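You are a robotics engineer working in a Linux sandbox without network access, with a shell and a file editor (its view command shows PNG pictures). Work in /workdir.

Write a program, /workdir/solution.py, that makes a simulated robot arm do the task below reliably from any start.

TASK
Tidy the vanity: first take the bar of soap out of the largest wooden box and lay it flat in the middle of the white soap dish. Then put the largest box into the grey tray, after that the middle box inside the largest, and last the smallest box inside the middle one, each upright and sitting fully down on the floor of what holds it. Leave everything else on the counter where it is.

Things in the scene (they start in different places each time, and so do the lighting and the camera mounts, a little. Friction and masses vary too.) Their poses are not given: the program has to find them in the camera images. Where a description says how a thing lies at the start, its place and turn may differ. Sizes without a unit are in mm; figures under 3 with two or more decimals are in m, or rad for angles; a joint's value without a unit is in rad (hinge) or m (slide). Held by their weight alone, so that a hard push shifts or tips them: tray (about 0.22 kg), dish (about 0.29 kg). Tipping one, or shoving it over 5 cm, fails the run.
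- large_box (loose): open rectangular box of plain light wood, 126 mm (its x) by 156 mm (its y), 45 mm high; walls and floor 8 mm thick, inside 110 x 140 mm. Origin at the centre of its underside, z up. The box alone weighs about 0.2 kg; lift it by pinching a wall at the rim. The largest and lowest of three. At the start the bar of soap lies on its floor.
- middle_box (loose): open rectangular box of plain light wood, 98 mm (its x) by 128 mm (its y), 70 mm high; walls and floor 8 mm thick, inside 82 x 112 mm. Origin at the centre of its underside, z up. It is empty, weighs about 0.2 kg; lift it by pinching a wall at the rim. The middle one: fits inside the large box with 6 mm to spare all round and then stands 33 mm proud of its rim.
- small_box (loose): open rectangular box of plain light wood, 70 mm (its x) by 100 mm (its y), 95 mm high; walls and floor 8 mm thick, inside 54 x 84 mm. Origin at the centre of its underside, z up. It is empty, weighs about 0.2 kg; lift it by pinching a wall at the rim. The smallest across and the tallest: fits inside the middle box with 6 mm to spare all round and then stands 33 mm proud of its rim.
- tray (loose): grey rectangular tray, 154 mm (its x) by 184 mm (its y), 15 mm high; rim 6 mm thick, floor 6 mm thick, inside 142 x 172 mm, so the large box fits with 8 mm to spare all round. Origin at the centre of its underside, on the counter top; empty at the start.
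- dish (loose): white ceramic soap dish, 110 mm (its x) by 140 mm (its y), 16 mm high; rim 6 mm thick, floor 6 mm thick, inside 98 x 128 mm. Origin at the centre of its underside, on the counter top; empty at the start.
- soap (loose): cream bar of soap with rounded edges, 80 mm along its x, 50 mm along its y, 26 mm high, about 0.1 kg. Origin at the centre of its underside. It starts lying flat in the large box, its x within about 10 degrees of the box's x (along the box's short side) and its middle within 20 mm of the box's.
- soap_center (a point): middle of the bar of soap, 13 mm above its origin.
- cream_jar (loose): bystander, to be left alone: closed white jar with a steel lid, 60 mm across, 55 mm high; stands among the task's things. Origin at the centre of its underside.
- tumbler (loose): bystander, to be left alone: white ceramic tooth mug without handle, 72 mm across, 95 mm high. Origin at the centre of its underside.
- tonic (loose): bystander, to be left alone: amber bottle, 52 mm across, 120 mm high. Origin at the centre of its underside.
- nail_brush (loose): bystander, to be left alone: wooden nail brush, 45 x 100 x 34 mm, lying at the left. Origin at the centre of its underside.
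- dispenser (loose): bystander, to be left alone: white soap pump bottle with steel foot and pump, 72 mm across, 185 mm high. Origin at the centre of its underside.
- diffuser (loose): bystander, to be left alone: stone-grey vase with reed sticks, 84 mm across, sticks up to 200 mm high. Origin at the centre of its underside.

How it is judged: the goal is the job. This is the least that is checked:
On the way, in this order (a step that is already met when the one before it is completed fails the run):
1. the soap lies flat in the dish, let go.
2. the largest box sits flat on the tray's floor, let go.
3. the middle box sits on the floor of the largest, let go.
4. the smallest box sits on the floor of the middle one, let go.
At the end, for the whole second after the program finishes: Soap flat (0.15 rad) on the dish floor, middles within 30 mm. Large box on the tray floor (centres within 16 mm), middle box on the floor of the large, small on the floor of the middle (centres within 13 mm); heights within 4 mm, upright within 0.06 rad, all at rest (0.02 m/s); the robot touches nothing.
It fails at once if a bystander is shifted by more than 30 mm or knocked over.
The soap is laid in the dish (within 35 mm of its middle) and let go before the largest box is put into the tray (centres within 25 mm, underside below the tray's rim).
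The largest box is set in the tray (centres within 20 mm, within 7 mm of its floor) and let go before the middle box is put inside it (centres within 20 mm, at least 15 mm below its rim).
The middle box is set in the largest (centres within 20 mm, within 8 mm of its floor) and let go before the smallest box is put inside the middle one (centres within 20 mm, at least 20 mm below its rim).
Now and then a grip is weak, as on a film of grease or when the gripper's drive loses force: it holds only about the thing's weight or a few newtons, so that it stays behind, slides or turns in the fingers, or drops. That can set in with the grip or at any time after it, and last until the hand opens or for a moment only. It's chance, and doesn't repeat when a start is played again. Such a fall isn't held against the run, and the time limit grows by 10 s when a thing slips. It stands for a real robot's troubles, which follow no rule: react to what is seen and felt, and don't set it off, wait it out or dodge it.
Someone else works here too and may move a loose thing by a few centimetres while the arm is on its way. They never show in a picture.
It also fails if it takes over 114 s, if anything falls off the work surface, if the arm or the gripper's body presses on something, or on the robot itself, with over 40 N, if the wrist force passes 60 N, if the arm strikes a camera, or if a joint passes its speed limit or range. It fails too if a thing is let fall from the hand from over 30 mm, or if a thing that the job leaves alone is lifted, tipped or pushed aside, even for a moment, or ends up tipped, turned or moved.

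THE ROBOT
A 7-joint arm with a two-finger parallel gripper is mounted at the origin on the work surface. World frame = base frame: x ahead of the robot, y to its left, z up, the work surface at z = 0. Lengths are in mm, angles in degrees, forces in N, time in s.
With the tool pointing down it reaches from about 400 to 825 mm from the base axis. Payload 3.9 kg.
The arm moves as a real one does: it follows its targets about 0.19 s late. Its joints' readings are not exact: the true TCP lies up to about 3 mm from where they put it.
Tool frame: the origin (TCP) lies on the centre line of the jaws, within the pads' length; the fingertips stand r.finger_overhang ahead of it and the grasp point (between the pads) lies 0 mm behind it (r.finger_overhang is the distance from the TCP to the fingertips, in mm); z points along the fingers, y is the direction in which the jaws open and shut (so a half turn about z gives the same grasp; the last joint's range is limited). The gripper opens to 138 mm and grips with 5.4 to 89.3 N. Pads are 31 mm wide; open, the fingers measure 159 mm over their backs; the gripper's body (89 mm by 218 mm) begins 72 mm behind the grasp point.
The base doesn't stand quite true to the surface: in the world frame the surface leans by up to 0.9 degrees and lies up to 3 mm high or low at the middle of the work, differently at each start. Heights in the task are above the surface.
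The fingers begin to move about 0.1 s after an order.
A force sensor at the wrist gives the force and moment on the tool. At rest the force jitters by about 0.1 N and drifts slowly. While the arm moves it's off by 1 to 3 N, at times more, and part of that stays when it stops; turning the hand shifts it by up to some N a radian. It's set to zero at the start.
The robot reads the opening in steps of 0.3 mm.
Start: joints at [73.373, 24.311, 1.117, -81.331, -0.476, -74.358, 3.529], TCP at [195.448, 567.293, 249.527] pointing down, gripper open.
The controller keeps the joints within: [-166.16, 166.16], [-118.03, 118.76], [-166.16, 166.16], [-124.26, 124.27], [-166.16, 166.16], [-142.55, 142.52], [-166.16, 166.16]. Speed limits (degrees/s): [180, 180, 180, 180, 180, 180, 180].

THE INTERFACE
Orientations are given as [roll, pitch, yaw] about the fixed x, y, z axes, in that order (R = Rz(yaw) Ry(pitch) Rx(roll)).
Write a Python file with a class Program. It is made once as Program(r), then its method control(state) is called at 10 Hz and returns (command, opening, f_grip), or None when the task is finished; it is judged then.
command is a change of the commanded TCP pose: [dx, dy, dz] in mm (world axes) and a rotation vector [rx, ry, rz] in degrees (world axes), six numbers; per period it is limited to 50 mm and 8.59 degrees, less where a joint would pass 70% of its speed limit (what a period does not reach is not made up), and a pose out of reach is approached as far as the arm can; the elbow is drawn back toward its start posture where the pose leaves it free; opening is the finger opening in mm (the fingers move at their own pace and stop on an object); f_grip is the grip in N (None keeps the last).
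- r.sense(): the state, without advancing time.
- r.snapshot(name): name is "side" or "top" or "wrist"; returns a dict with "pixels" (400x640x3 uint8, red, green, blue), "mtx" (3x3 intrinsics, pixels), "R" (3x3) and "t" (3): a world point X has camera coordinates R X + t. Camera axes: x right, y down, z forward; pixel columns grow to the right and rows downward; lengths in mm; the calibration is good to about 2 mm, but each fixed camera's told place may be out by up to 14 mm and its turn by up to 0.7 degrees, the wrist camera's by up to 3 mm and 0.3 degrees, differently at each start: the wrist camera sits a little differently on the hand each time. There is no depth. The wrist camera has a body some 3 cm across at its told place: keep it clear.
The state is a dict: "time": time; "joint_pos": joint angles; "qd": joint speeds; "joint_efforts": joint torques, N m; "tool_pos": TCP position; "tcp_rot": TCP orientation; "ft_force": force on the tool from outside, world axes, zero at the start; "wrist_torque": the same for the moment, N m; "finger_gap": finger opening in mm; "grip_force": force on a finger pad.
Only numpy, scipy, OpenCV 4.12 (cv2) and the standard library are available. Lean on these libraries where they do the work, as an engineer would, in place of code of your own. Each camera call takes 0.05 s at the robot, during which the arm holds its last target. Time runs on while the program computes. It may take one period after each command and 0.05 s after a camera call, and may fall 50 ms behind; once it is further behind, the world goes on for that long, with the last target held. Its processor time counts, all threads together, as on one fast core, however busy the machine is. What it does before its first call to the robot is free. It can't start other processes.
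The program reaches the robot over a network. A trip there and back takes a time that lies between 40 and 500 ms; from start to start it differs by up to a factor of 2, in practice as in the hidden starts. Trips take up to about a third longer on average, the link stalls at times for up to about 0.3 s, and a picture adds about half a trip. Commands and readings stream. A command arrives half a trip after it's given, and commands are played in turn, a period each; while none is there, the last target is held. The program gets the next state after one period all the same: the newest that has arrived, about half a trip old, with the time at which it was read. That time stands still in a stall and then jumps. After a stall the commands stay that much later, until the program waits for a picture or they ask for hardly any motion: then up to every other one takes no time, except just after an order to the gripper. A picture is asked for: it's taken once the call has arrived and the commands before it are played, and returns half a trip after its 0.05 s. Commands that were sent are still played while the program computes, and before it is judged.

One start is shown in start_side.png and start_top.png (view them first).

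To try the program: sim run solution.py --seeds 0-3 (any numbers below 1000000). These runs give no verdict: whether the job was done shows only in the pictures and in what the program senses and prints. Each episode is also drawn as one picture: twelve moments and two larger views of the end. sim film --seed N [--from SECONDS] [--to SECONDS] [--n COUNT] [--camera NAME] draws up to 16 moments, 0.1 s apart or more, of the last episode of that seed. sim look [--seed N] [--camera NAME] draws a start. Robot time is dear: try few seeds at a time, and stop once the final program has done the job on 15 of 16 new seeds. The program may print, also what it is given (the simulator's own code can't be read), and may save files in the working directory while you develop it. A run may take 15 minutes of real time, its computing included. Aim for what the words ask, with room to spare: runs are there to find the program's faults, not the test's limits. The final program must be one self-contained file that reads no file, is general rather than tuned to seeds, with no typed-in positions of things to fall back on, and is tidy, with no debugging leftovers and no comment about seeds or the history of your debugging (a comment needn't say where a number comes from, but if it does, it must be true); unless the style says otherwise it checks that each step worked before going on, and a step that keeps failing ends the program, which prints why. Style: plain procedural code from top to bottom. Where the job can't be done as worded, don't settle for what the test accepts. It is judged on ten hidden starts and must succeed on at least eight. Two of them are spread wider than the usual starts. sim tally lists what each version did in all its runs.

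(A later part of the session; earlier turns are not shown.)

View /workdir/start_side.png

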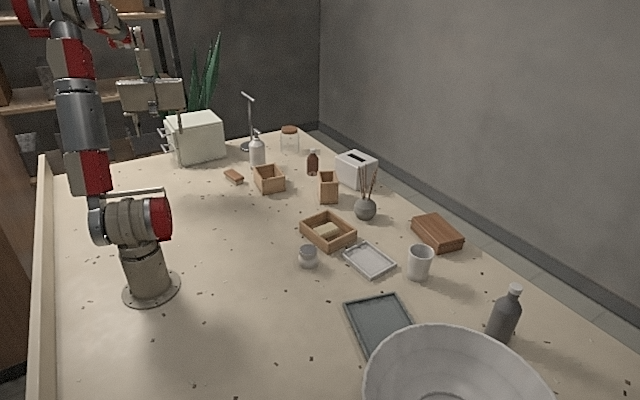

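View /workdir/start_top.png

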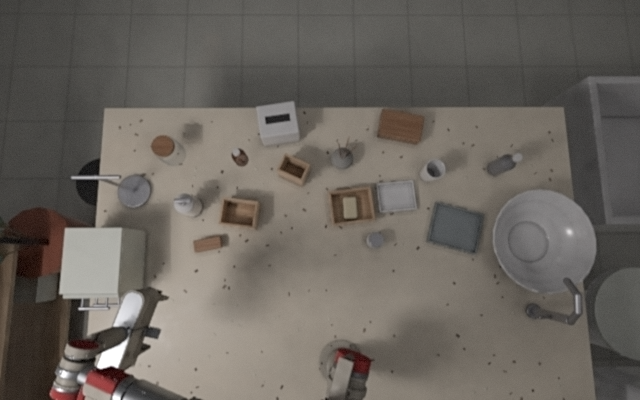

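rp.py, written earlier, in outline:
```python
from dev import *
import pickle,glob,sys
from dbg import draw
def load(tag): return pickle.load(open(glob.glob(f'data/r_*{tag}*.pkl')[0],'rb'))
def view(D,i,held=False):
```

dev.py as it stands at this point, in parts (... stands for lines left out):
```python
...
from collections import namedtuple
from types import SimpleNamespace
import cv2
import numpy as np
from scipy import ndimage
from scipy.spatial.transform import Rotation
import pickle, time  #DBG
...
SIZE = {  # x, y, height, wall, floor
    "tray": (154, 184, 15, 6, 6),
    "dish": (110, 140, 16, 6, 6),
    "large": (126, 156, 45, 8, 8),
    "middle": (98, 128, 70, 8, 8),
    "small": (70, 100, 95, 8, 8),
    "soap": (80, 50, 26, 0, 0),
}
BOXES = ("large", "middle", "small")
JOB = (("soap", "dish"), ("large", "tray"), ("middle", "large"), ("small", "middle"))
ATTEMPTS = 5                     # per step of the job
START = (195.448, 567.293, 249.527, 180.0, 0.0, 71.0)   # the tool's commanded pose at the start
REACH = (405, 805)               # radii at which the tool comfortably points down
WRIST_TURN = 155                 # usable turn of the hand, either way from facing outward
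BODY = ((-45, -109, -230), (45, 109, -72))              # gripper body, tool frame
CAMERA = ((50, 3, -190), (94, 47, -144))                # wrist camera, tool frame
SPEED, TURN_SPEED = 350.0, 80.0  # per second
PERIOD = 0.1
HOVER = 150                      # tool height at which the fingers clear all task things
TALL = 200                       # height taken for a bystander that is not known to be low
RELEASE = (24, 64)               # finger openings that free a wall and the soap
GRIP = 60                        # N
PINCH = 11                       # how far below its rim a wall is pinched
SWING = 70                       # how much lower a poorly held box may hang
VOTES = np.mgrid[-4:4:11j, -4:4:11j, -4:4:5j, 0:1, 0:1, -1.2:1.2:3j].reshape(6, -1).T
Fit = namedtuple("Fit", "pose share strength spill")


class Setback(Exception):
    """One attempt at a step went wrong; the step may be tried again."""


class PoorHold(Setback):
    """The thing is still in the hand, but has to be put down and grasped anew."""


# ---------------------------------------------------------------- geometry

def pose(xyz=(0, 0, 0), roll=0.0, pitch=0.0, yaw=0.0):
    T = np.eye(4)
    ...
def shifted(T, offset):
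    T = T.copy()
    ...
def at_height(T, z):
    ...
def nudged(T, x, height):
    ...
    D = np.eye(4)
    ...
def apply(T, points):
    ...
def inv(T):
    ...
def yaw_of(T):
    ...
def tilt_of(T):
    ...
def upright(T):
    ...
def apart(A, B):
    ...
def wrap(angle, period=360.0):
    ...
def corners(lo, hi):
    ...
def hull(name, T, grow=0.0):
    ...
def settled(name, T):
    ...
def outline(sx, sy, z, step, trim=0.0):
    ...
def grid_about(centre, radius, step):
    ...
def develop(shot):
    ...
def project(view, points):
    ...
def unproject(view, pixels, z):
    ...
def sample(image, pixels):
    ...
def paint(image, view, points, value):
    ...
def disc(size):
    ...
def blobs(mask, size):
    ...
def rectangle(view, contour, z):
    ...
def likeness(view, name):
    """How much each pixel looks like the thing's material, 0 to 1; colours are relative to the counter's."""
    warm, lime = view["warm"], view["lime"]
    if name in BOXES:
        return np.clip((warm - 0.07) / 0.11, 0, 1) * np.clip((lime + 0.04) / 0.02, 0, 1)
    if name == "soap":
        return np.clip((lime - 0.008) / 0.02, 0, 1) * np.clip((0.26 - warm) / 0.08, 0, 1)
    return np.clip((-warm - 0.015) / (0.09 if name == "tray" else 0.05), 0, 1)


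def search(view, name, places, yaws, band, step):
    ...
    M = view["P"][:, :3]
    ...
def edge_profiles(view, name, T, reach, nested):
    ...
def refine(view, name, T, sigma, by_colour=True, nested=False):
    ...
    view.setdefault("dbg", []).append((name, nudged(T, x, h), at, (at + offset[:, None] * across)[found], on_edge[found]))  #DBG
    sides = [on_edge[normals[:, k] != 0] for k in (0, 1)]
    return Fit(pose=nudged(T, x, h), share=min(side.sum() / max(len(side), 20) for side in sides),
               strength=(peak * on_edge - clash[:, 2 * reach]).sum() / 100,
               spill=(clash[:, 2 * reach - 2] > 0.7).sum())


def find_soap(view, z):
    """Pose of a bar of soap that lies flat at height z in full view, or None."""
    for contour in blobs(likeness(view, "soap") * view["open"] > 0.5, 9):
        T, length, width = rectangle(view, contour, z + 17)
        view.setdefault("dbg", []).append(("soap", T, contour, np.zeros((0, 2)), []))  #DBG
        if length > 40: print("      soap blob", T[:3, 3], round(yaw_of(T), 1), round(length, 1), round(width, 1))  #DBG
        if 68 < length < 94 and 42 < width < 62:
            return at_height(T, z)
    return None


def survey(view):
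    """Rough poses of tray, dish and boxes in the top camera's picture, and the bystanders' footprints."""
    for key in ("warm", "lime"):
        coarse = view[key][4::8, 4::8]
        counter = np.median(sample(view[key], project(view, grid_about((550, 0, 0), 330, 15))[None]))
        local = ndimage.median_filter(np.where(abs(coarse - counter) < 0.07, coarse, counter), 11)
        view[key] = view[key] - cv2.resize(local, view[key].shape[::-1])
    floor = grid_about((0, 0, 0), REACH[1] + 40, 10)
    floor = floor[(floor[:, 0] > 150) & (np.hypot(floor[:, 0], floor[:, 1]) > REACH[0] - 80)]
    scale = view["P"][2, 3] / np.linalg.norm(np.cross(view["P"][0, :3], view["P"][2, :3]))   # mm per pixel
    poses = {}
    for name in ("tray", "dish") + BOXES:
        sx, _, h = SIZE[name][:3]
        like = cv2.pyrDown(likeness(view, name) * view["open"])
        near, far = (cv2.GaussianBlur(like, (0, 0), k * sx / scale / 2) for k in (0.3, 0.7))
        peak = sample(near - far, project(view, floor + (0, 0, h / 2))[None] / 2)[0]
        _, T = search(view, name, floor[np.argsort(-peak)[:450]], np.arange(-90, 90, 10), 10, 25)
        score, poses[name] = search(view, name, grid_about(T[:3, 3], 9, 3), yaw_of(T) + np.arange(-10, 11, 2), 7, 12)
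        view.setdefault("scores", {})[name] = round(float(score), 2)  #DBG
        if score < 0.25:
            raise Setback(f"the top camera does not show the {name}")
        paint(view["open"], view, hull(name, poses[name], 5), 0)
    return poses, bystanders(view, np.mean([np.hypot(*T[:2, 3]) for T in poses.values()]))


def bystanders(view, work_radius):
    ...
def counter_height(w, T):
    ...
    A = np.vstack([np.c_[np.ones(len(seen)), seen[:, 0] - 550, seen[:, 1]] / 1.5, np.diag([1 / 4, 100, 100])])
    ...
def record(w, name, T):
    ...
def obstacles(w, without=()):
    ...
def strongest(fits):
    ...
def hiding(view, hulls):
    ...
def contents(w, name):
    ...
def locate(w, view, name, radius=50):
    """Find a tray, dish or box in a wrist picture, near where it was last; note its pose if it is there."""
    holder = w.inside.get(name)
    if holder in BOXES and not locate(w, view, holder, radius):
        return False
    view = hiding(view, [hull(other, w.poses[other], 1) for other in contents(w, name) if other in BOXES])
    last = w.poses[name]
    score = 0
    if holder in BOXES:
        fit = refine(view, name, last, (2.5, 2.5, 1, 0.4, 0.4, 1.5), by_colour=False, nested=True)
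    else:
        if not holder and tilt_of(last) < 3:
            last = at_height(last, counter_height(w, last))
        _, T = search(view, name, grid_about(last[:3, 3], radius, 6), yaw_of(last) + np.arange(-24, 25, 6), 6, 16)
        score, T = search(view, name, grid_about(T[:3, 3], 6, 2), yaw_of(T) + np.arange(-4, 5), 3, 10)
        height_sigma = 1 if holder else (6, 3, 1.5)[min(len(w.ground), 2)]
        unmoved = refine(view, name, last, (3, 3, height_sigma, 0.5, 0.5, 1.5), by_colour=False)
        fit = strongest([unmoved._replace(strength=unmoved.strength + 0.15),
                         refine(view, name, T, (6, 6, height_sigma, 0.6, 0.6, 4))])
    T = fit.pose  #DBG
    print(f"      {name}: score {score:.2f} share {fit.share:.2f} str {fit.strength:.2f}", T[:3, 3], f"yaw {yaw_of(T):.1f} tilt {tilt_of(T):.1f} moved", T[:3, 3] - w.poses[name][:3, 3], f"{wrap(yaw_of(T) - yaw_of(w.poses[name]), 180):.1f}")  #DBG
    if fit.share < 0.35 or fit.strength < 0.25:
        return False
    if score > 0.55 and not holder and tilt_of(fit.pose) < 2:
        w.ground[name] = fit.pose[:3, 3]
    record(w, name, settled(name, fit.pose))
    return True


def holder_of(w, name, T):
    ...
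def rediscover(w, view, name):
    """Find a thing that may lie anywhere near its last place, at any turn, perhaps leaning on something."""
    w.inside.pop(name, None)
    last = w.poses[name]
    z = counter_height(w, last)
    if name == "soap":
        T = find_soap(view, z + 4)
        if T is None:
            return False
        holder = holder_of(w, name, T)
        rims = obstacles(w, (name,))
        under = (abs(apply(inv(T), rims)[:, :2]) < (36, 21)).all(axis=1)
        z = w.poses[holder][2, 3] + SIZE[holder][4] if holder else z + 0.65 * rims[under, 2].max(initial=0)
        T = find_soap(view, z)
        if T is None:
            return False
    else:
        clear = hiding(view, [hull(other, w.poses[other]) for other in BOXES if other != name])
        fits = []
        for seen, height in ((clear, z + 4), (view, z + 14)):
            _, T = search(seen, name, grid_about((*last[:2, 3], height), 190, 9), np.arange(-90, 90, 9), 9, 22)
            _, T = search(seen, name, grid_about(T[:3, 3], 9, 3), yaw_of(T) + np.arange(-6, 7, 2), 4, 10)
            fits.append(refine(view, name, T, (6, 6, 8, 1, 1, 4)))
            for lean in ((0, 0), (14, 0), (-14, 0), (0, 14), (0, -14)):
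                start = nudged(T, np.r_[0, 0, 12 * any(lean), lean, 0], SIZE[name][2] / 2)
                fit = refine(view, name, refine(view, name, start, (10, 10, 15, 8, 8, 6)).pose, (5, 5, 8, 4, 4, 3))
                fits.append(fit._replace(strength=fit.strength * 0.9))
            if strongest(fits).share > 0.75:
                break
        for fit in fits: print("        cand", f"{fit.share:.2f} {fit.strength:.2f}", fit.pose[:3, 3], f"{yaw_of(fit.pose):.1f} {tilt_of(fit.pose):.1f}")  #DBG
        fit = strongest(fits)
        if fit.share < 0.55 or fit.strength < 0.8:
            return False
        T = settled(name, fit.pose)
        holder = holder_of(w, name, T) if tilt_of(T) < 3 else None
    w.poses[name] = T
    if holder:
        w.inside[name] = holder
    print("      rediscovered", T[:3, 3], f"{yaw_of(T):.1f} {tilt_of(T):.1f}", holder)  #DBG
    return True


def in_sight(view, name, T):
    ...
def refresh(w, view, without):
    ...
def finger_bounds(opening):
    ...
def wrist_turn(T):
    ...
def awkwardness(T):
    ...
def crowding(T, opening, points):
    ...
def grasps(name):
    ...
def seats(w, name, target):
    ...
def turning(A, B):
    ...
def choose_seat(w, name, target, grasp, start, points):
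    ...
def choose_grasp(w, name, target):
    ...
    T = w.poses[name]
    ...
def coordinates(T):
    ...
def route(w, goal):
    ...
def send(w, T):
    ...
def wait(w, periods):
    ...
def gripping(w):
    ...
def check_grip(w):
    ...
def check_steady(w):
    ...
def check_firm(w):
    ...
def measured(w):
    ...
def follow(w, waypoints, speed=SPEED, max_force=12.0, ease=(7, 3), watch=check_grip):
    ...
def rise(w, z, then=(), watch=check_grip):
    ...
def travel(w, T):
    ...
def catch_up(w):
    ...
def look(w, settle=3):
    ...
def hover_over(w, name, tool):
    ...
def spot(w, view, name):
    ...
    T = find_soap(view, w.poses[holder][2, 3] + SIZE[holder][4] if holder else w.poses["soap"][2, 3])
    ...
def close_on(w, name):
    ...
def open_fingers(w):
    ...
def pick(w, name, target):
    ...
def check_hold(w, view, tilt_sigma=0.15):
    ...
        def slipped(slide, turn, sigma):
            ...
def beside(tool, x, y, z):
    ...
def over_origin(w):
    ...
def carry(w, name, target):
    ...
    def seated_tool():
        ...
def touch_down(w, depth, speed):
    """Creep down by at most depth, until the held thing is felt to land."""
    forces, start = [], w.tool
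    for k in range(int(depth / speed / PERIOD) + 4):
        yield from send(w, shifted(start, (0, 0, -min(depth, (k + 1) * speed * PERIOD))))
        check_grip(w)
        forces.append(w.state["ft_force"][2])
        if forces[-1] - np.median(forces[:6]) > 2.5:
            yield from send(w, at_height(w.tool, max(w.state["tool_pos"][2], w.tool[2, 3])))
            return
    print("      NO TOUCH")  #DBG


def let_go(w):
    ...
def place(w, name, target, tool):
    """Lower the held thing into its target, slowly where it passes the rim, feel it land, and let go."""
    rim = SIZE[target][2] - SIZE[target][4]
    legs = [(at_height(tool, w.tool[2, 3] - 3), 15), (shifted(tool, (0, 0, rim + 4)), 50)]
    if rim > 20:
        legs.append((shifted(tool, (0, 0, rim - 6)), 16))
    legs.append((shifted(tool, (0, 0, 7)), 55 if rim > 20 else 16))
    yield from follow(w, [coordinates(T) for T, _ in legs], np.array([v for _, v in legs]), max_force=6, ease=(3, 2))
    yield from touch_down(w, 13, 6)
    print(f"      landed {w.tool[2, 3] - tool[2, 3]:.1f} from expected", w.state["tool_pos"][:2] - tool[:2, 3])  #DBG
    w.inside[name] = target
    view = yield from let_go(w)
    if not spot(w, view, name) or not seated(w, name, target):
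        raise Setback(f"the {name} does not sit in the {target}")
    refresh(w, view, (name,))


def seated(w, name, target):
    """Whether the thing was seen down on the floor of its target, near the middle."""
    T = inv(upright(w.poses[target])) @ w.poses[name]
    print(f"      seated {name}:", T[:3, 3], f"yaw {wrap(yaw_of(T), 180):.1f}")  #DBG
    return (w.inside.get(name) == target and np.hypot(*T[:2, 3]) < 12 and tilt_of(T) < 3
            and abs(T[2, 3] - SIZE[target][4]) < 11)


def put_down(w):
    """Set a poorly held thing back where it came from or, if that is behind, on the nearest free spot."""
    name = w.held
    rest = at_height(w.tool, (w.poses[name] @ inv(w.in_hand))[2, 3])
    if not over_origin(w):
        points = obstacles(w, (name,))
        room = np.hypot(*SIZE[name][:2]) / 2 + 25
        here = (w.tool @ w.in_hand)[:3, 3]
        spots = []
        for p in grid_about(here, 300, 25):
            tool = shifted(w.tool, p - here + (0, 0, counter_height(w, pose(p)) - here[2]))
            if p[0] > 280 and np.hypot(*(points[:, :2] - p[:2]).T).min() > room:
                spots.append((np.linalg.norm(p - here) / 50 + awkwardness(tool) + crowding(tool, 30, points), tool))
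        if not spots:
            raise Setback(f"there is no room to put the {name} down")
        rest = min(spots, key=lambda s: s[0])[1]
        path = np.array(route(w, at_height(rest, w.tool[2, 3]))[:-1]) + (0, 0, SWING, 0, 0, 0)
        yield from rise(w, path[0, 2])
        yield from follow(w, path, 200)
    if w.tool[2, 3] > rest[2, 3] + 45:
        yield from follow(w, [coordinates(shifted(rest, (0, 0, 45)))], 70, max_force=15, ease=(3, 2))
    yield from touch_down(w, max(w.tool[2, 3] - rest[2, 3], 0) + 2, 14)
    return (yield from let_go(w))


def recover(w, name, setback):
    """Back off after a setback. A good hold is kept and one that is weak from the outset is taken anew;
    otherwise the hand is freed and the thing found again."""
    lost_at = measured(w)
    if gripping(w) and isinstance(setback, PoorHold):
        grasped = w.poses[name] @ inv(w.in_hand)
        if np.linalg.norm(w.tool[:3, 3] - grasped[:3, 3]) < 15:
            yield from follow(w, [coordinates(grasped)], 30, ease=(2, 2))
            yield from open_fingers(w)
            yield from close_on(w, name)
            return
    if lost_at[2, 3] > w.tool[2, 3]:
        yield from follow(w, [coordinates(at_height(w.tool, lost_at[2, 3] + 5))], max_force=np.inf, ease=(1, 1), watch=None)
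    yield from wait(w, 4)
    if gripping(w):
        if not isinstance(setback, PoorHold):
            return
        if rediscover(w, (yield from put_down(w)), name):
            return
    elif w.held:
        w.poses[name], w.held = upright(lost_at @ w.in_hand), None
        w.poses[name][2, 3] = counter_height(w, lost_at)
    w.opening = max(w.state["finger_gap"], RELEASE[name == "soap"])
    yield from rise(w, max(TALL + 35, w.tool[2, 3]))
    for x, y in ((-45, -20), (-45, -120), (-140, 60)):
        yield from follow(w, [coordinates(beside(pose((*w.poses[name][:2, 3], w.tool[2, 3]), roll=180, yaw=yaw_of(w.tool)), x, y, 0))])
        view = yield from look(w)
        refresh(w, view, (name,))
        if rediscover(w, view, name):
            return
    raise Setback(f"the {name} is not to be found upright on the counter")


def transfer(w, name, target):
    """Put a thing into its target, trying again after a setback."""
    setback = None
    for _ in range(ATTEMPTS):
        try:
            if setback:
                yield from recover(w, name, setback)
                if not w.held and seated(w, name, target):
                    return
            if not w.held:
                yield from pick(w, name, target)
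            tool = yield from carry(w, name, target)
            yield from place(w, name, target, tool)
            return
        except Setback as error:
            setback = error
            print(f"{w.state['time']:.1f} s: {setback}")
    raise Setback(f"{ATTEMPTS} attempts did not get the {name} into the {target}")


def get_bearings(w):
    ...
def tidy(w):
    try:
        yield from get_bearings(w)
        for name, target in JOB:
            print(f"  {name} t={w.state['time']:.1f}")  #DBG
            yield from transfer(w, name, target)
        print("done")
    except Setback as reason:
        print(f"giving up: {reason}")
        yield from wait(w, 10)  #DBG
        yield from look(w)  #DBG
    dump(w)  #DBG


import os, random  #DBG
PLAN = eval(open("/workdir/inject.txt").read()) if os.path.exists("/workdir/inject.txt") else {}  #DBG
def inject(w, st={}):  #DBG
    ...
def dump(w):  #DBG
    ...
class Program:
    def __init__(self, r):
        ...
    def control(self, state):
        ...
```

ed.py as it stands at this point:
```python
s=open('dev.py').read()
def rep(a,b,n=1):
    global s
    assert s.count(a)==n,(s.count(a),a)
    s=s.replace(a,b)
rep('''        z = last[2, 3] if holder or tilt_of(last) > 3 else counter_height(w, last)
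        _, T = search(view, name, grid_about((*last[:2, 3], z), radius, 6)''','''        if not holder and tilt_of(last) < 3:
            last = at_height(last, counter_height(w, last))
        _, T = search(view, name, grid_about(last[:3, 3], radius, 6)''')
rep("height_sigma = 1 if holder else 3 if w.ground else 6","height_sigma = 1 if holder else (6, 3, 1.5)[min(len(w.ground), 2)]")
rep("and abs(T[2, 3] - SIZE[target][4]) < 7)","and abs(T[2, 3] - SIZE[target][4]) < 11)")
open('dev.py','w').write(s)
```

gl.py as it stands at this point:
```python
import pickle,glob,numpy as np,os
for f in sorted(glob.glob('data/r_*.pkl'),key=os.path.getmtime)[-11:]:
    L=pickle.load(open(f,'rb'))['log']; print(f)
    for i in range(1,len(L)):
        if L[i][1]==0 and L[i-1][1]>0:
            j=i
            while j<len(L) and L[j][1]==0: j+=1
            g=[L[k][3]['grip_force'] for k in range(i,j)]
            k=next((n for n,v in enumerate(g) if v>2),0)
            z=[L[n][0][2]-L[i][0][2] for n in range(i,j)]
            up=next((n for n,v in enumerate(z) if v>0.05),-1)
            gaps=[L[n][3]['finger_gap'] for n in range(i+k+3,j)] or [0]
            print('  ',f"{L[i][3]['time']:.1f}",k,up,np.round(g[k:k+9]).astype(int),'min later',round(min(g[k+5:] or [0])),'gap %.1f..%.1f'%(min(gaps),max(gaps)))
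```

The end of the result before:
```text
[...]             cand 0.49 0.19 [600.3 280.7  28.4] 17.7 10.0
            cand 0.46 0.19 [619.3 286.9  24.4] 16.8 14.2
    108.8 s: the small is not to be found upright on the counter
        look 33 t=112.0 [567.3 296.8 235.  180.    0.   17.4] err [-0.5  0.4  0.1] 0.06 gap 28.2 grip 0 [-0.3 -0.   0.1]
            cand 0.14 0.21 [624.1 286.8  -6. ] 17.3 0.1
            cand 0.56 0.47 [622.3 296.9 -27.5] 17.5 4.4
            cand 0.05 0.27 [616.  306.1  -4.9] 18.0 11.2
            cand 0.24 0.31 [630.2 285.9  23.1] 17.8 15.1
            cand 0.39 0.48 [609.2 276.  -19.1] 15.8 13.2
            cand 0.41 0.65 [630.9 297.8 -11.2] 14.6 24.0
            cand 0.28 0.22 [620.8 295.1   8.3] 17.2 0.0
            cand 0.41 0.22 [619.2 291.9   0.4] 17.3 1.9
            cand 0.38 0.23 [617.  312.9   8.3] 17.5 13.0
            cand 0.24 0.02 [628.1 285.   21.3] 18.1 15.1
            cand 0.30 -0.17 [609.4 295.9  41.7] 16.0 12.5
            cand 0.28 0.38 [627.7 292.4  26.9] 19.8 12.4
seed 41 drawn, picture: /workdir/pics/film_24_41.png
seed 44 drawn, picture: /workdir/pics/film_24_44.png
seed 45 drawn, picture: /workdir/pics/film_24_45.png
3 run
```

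```bash
cd /workdir; mv inject.txt inject.off; cat > ed.py <<'E'
s=open('dev.py').read()
def rep(a,b,n=1):
    global s
    assert s.count(a)==n,(s.count(a),a)
    s=s.replace(a,b)
rep('''    last = w.poses[name]
    score = 0
''','''    last = w.poses[name]
    score = 0  #DBG
''')
rep('''        if not holder and tilt_of(last) < 3:
            last = at_height''','''        standing = not holder and tilt_of(last) < 3 and last[2, 3] < counter_height(w, last) + 11
        if standing:
            last = at_height''')
rep('''        height_sigma = 1 if holder else (6, 3, 1.5)[min(len(w.ground), 2)]
''','''        height_sigma = (6, 3, 1.5)[min(len(w.ground), 2)] if standing else 1.5
''')
rep('''(6, 6, height_sigma, 0.6, 0.6, 4))])
''','''(6, 6, height_sigma, 0.6, 0.6, 4))])
        if standing and score > 0.55 and fit.share > 0.5 and tilt_of(fit.pose) < 2:
            w.ground[name] = fit.pose[:3, 3]
''')
rep('''    if score > 0.55 and not holder and tilt_of(fit.pose) < 2:
        w.ground[name] = fit.pose[:3, 3]
    record''','''    record''')
rep("if fit.share < 0.55 or fit.strength < 0.8:","if fit.share < 0.6 or fit.strength < 0.95:")
rep('''class PoorHold(''','''class Stuck(Exception):
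    """The job cannot go on."""


class PoorHold(''')
rep('raise Setback(f"the top camera does not show the {name}")','raise Stuck(f"the top camera does not show the {name}")')
rep('raise Setback(f"there is no room to put the {name} down")','raise Stuck(f"there is no room to put the {name} down")')
rep('raise Setback(f"the {name} is not to be found upright on the counter")','raise Stuck(f"the {name} has fallen over or is out of sight")')
rep('raise Setback(f"{ATTEMPTS} attempts','raise Stuck(f"{ATTEMPTS} attempts')
rep("    except Setback as reason:","    except (Setback, Stuck) as reason:")
rep('''    """Creep down by at most depth, until the held thing is felt to land."""''','''    """Creep down by at most depth; returns whether the held thing was felt to land."""''')
rep('''            return
    print("      NO TOUCH")  #DBG
''','''            return True
    return False
''')
rep('''    yield from touch_down(w, 13, 6)
''','''    if not (yield from touch_down(w, 22, 6)):
        raise Setback(f"the {name} was not felt to land")
''')
rep("np.hypot(*T[:2, 3]) < 12 and","np.hypot(*T[:2, 3]) < 11 and")
open('dev.py','w').write(s)
E
python3 ed.py; sim run dev.py --seeds 46-49 > o.txt; grep -v "grasp cost\|held \|: score\|soap blob\|look \|cand" o.txt | cut -c1-200
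```

```text
seed 46: ran (80.96 s, 0.8 s of it while the program computed)
  peaks (forces smoothed over 0.04 s; joint_speed as a share of its limit): {'wrist_N': 11.38, 'joint_speed': 0.26}
  printed:
    {'tray': 0.72, 'dish': 0.64, 'large': 0.81, 'middle': 0.9, 'small': 0.69}
      soap t=3.5
          landed -0.2 from expected [ 0.7 -0.4]
          seated soap: [ 2.3 -1.   6. ] yaw 89.7
      large t=20.9
          landed 1.4 from expected [ 1.3 -1. ]
          seated large: [ 2.7 -1.5  7.2] yaw -0.2
      middle t=40.4
          landed -0.3 from expected [ 0.5 -0.5]
          seated middle: [ 1.9 -0.7  7.9] yaw -0.1
      small t=60.3
          landed -1.4 from expected [ 0.2 -0.2]
          seated small: [ 0.9 -0.6  6.4] yaw -0.0
    done
    saved 217251_479
seed 47: ran (77.88 s, 0.67 s of it while the program computed)
  peaks (forces smoothed over 0.04 s; joint_speed as a share of its limit): {'wrist_N': 9.54, 'joint_speed': 0.34}
  printed:
    {'tray': 0.77, 'dish': 0.83, 'large': 0.73, 'middle': 0.81, 'small': 0.77}
      soap t=3.2
          landed -0.2 from expected [0.1 0. ]
          seated soap: [ 0.9 -0.1  6. ] yaw -89.6
      large t=20.3
          landed 0.2 from expected [ 0.6 -0.7]
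          seated large: [ 1.9 -2.2  6.3] yaw -0.1
      middle t=40.7
          landed -0.5 from expected [ 0.3 -0.3]
          seated middle: [-1.7 -1.7  7.3] yaw -0.0
      small t=57.4
          landed -1.1 from expected [ 0.3 -0.3]
          seated small: [2.4 0.3 7. ] yaw 0.1
    done
    saved 217254_25
seed 48: ran (45.0 s, 0.46 s of it while the program computed)
  peaks (forces smoothed over 0.04 s; joint_speed as a share of its limit): {'wrist_N': 8.05, 'joint_speed': 0.21}
  printed:
    {'tray': 0.81, 'dish': 0.91, 'large': 0.65, 'middle': 0.69, 'small': 0.53}
      soap t=3.4
    5.4 s: the soap is not where it was
          rediscovered [511.8 323.5   0. ] 1.9 0.0 large
          seated soap: [-52.  536.3   0. ] yaw -4.1
    14.5 s: the soap is not where it was
          rediscovered [509.2 323.7   0.1] 2.0 0.0 large
          seated soap: [-54.6 536.7   0.1] yaw -4.0
    23.6 s: the soap is not where it was
          rediscovered [508.  323.5  -0. ] 1.2 0.0 large
          seated soap: [-55.7 536.6  -0. ] yaw -4.8
    32.8 s: the soap is not where it was
          rediscovered [507.5 323.5   0.1] 1.1 0.0 large
          seated soap: [-56.3 536.7   0.1] yaw -4.9
    41.9 s: the soap is not where it was
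    giving up: 5 attempts did not get the soap into the dish
    saved 217226_375
seed 49: ran (73.17 s, 0.53 s of it while the program computed)
  peaks (forces smoothed over 0.04 s; joint_speed as a share of its limit): {'wrist_N': 12.87, 'joint_speed': 0.46}; upsets: ['dish was moved 26 mm at 12.0 s']
  printed:
    {'tray': 0.74, 'dish': 0.9, 'large': 0.73, 'middle': 0.77, 'small': 0.61}
      soap t=4.1
          landed -1.9 from expected [ 0.4 -0.5]
          seated soap: [-0.4 -1.6  6. ] yaw -89.3
      large t=20.9
          landed -0.6 from expected [ 0.4 -0.3]
          seated large: [1.5 0.  6.5] yaw -0.0
      middle t=38.3
          landed -2.0 from expected [ 0.3 -0.1]
          seated middle: [ 0.4 -0.   6.8] yaw 0.1
      small t=55.4
          landed 0.1 from expected [ 0.3 -0.3]
          seated small: [ 1.6 -1.   8.5] yaw -0.3
    done
    saved 217252_656
seed 46 drawn, picture: /workdir/pics/film_28_46.png
seed 47 drawn, picture: /workdir/pics/film_28_47.png
seed 48 drawn, picture: /workdir/pics/film_28_48.png
seed 49 drawn, picture: /workdir/pics/film_28_49.png
4 run
```

```bash
cd /workdir; awk '/^seed 48: ran/,/^seed 49: ran/' o.txt | cut -c1-180 | head -30; cat > z3.py <<'E'
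from rp import *
D=load('217226'); ims=[]
for i in (1,2,3):
    v=view(D,i)
    ims.append(np.vstack([v['pixels'][...,::-1],cv2.applyColorMap(np.clip(128+v['lime']*2500,0,255).astype(np.uint8),cv2.COLORMAP_TURBO),cv2.applyColorMap(np.clip(60+v['warm']*350,0,255).astype(np.uint8),cv2.COLORMAP_TURBO),cv2.cvtColor((likeness(v,'soap')*255).astype(np.uint8),8)]))
cv2.imwrite('m.png',np.hstack(ims)); print(D['counter'])
E
python3 z3.py
```

View /workdir/m.png

```text
seed 48: ran (45.0 s, 0.46 s of it while the program computed)
  peaks (forces smoothed over 0.04 s; joint_speed as a share of its limit): {'wrist_N': 8.05, 'joint_speed': 0.21}
  printed:
    {'tray': 0.81, 'dish': 0.91, 'large': 0.65, 'middle': 0.69, 'small': 0.53}
          grasp cost 0.8 [520. 307.  27. 180.   0.  -2.] crowding 0.0 awk 0.0
        look 1 t=3.4 [495.  307.9 240.  180.    0.   -2. ] err [-0.4  0.1 -0.6] -0.01 gap 67.8 grip 0 [-0.7 -0.3 -0.4]
          large: score 0.71 share 0.76 str 2.51 [516.6 326.4  -8. ] yaw -2.6 tilt 0.2 moved [-3.4 19.4 -8. ] -0.6
          large: score 0.90 share 0.76 str 2.65 [516.6 326.5  -8.1] yaw -2.6 tilt 0.2 moved [ 0.  -0.1 -0.1] -0.0
          soap blob [513.7 330.2  16.9] 0.2 93.3 69.6
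      soap t=3.4
          grasp cost 0.3 [516.6 326.6  26.9 180.    0.   -2. ] crowding 0.0 awk 0.0
        look 2 t=5.4 [491.6 327.5 150.  180.    0.   -2. ] err [ 0.1 -0.1  0.2] -0.02 gap 67.8 grip 0 [-0.4 -0.4 -0.4]
          large: score 0.81 share 0.70 str 2.20 [516.1 326.3  -8.1] yaw -2.6 tilt 0.1 moved [-0.4 -0.2 -0.1] 0.0
          soap blob [513.7 330.8  16.9] 0.1 92.6 71.0
    5.4 s: the soap is not where it was
        look 3 t=8.8 [471.8 348.  235.  180.    0.   -2. ] err [0.1 0.1 0.1] 0.02 gap 67.8 grip 0 [-0.1 -0.4 -0.4]
          soap blob [511.9 332.8  13.5] -0.9 96.3 75.7
        look 4 t=10.6 [475.3 447.9 235.  180.    0.   -2. ] err [-2.5  2.6  0. ] 0.34 gap 67.8 grip 0 [-0.4 -0.4 -0.7]
          large: score 0.90 share 0.97 str 2.35 [515.7 326.6  -8. ] yaw -2.5 tilt 0.1 moved [-0.4  0.2  0.2] 0.0
          soap blob [511.  333.7  13.6] -0.2 97.6 79.4
        look 5 t=12.6 [374.1 271.4 235.  180.    0.   -2. ] err [0.  0.6 0. ] 0.04 gap 67.8 grip 0 [-0.5 -0.2 -0.5]
          soap blob [512.4 324.2  13.6] 1.9 78.2 56.7
          soap blob [511.8 323.5  17. ] 1.9 77.6 56.2
          rediscovered [511.8 323.5   0. ] 1.9 0.0 large
          seated soap: [-52.  536.3   0. ] yaw -4.1
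          grasp cost 0.5 [511.8 323.5  19.  180.    0.    1.9] crowding 0.0 awk 0.0
        look 6 t=14.5 [486.8 322.7 150.  180.    0.    1.9] err [-0.2 -0.1  0.3] -0.06 gap 67.8 grip 0 [-0.4 -0.1 -0.3]
          large: score 0.79 share 0.73 str 2.28 [515.9 326.5  -8.1] yaw -2.6 tilt 0.1 moved [ 0.2 -0.2 -0.1] -0.0
          soap blob [512.4 333.1  16.9] 0.7 92.1 74.2
    14.5 s: the soap is not where it was
{'warm': np.float32(0.1734221), 'lime': np.float32(0.03279686)}
```

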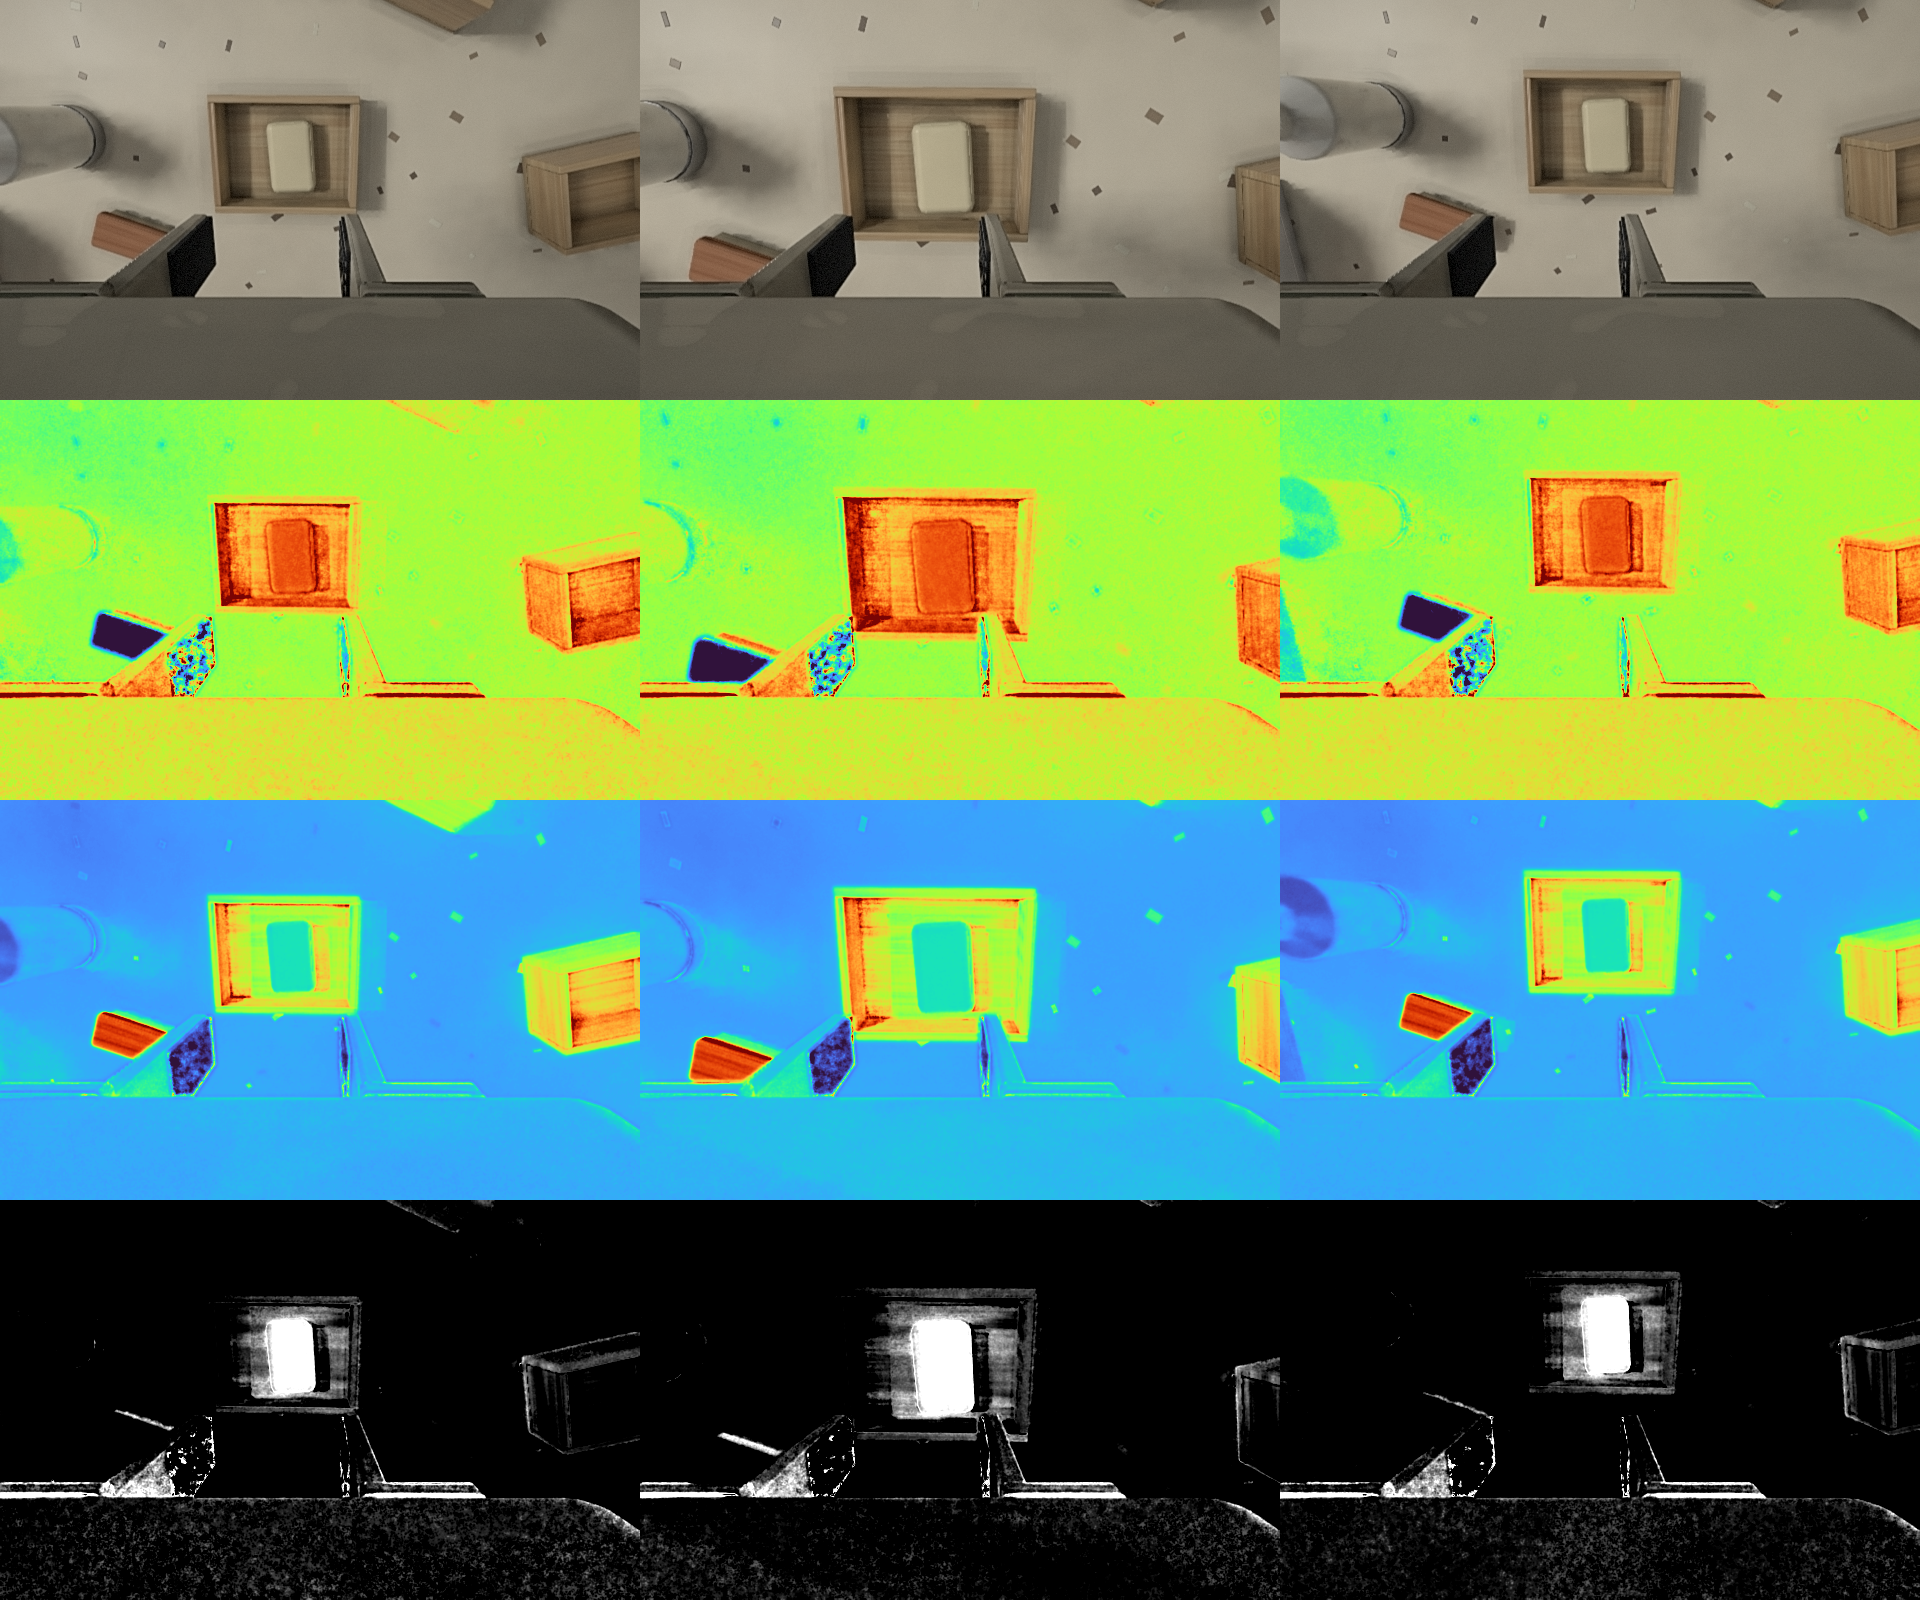

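```bash
cd /workdir; cat > ed.py <<'E'
s=open('dev.py').read()
def rep(a,b,n=1):
    global s
    assert s.count(a)==n,(s.count(a),a)
    s=s.replace(a,b)
rep('''    if name == "soap":
        return np.clip((lime - 0.008) / 0.02, 0, 1) * np.clip((0.26 - warm) / 0.08, 0, 1)
''','')
a=s.index("def find_soap("); b=s.index("def survey(")
s=s[:a]+'''def find_soap(view, z):
    """Pose of a bar of soap that lies flat at height z in full view, or None.

    It is yellower than counter and dish and less warm than wood; the limits that give its shape best are used."""
    best = (16.0, None)
    for lime in (0.004, 0.018, 0.03):
        yellowish = (view["lime"] > lime) & (view["open"] > 0)
        for warm in np.arange(0.1, 0.33, 0.03):
            for contour in blobs(yellowish & (view["warm"] < warm), 7):
                T, length, width = rectangle(view, contour, z + 17)
                filled = cv2.contourArea(unproject(view, contour, z + 17)[:, :2].astype(np.float32)) / (length * width + 1)
                misfit = abs(length - 80.5) + abs(width - 50.5) + 60 * max(0.95 - filled, 0)
                best = min(best, (misfit, at_height(T, z)), key=lambda o: o[0])
    view["misfit"] = best[0]; print(f"      soap blob {best[0]:.1f}")  #DBG
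    return best[1]


'''+s[b:]
open('dev.py','w').write(s)
E
python3 ed.py; cat > z4.py <<'E'
from rp import *
import os,io,contextlib,time
for f in sorted(glob.glob('data/r_*.pkl'),key=os.path.getmtime):
    D=pickle.load(open(f,'rb')); row=[]
    if 'counter' not in D: continue
    for i,V in enumerate(D['views']):
        s=[d for d in V.get('dbg',[]) if d[0]=='soap']
        if not s or 'shot' not in V: continue
        v=view(D,i); z=s[-1][1][2,3]-17
        t=time.process_time()
        with contextlib.redirect_stdout(io.StringIO()): T=find_soap(v,z)
        t=time.process_time()-t
        row.append(f"{i}:{v['misfit']:.1f}/"+(f"{min(apart(T,d[1]) for d in s):.1f}" if T is not None else 'NONE'))
    v=view(D,1)
    print(f[7:-4],' '.join(row),f"t {t:.3f}",'counter',[round(float(np.median(v[k][:280:4,::4])),3) for k in ('warm','lime')])
E
python3 z4.py
```

```text
215678_906 1:1.9/0.1 2:1.0/0.5 6:7.2/0.0 t 0.015 counter [0.003, 0.001]
215875_667 1:1.4/0.3 2:1.0/0.3 6:3.4/0.0 t 0.018 counter [-0.01, -0.001]
215877_809 1:1.4/0.2 2:0.4/0.3 6:1.1/0.6 t 0.016 counter [-0.003, -0.001]
215882_821 1:1.1/0.6 2:0.4/0.0 6:2.3/0.1 t 0.023 counter [-0.004, 0.001]
215903_524 1:1.2/1.8 2:1.1/1.4 6:1.8/0.4 t 0.018 counter [-0.01, -0.001]
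216355_496 1:1.0/0.3 2:0.1/0.5 6:1.7/0.4 t 0.023 counter [-0.005, -0.0]
216359_667 1:1.0/0.5 2:0.7/0.3 3:0.7/0.0 4:0.1/0.1 8:3.6/0.0 t 0.016 counter [-0.01, -0.001]
216361_25 1:0.7/0.5 2:0.7/0.4 6:1.2/0.4 t 0.027 counter [-0.002, 0.0]
216361_821 1:0.2/0.0 2:0.3/0.3 6:1.4/0.3 t 0.033 counter [-0.004, 0.001]
216657_659 1:1.5/0.7 2:0.9/0.6 6:2.5/1.0 t 0.043 counter [-0.008, -0.0]
216664_364 1:1.5/0.2 2:1.2/0.6 6:1.7/0.0 t 0.044 counter [-0.003, -0.0]
216965_898 1:0.7/0.1 2:0.1/0.4 6:2.3/0.0 t 0.080 counter [-0.001, 0.0]
216967_521 1:2.0/0.8 2:1.8/0.5 6:0.8/0.0 t 0.053 counter [-0.005, 0.0]
216970_415 1:1.6/1.3 2:1.0/0.9 6:4.2/0.0 t 0.041 counter [-0.013, -0.001]
216987_135 1:1.0/0.3 2:0.7/0.0 6:2.9/0.2 t 0.049 counter [-0.004, 0.001]
217125_173 1:1.8/0.1 2:0.8/0.0 6:2.5/0.0 t 0.071 counter [-0.008, 0.0]
217130_135 1:0.4/0.0 2:1.5/0.1 4:0.5/0.3 5:0.6/0.1 9:3.9/0.4 t 0.042 counter [-0.004, 0.001]
217226_375 1:1.2/8.2 2:1.3/9.1 3:1.2/11.2 4:1.9/13.0 5:6.9/1.0 6:0.7/11.2 7:0.8/11.1 8:2.2/12.5 9:10.7/1.1 10:0.7/7.3 11:0.9/11.4 12:2.3/13.4 13:13.1/0.7 14:0.3/6.8 15:1.2/9.3 16:2.4/12.4 17:15.0/0.5 18:0.5/8.4 t 0.066 counter [-0.011, 0.0]
217251_479 1:1.4/0.1 2:1.3/0.2 6:3.4/0.0 t 0.037 counter [-0.001, 0.001]
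217252_656 1:1.3/1.0 2:0.3/0.7 6:3.7/0.1 t 0.038 counter [-0.011, -0.001]
217254_25 1:2.1/0.1 2:0.6/0.3 6:2.0/0.2 t 0.122 counter [-0.002, 0.001]
```

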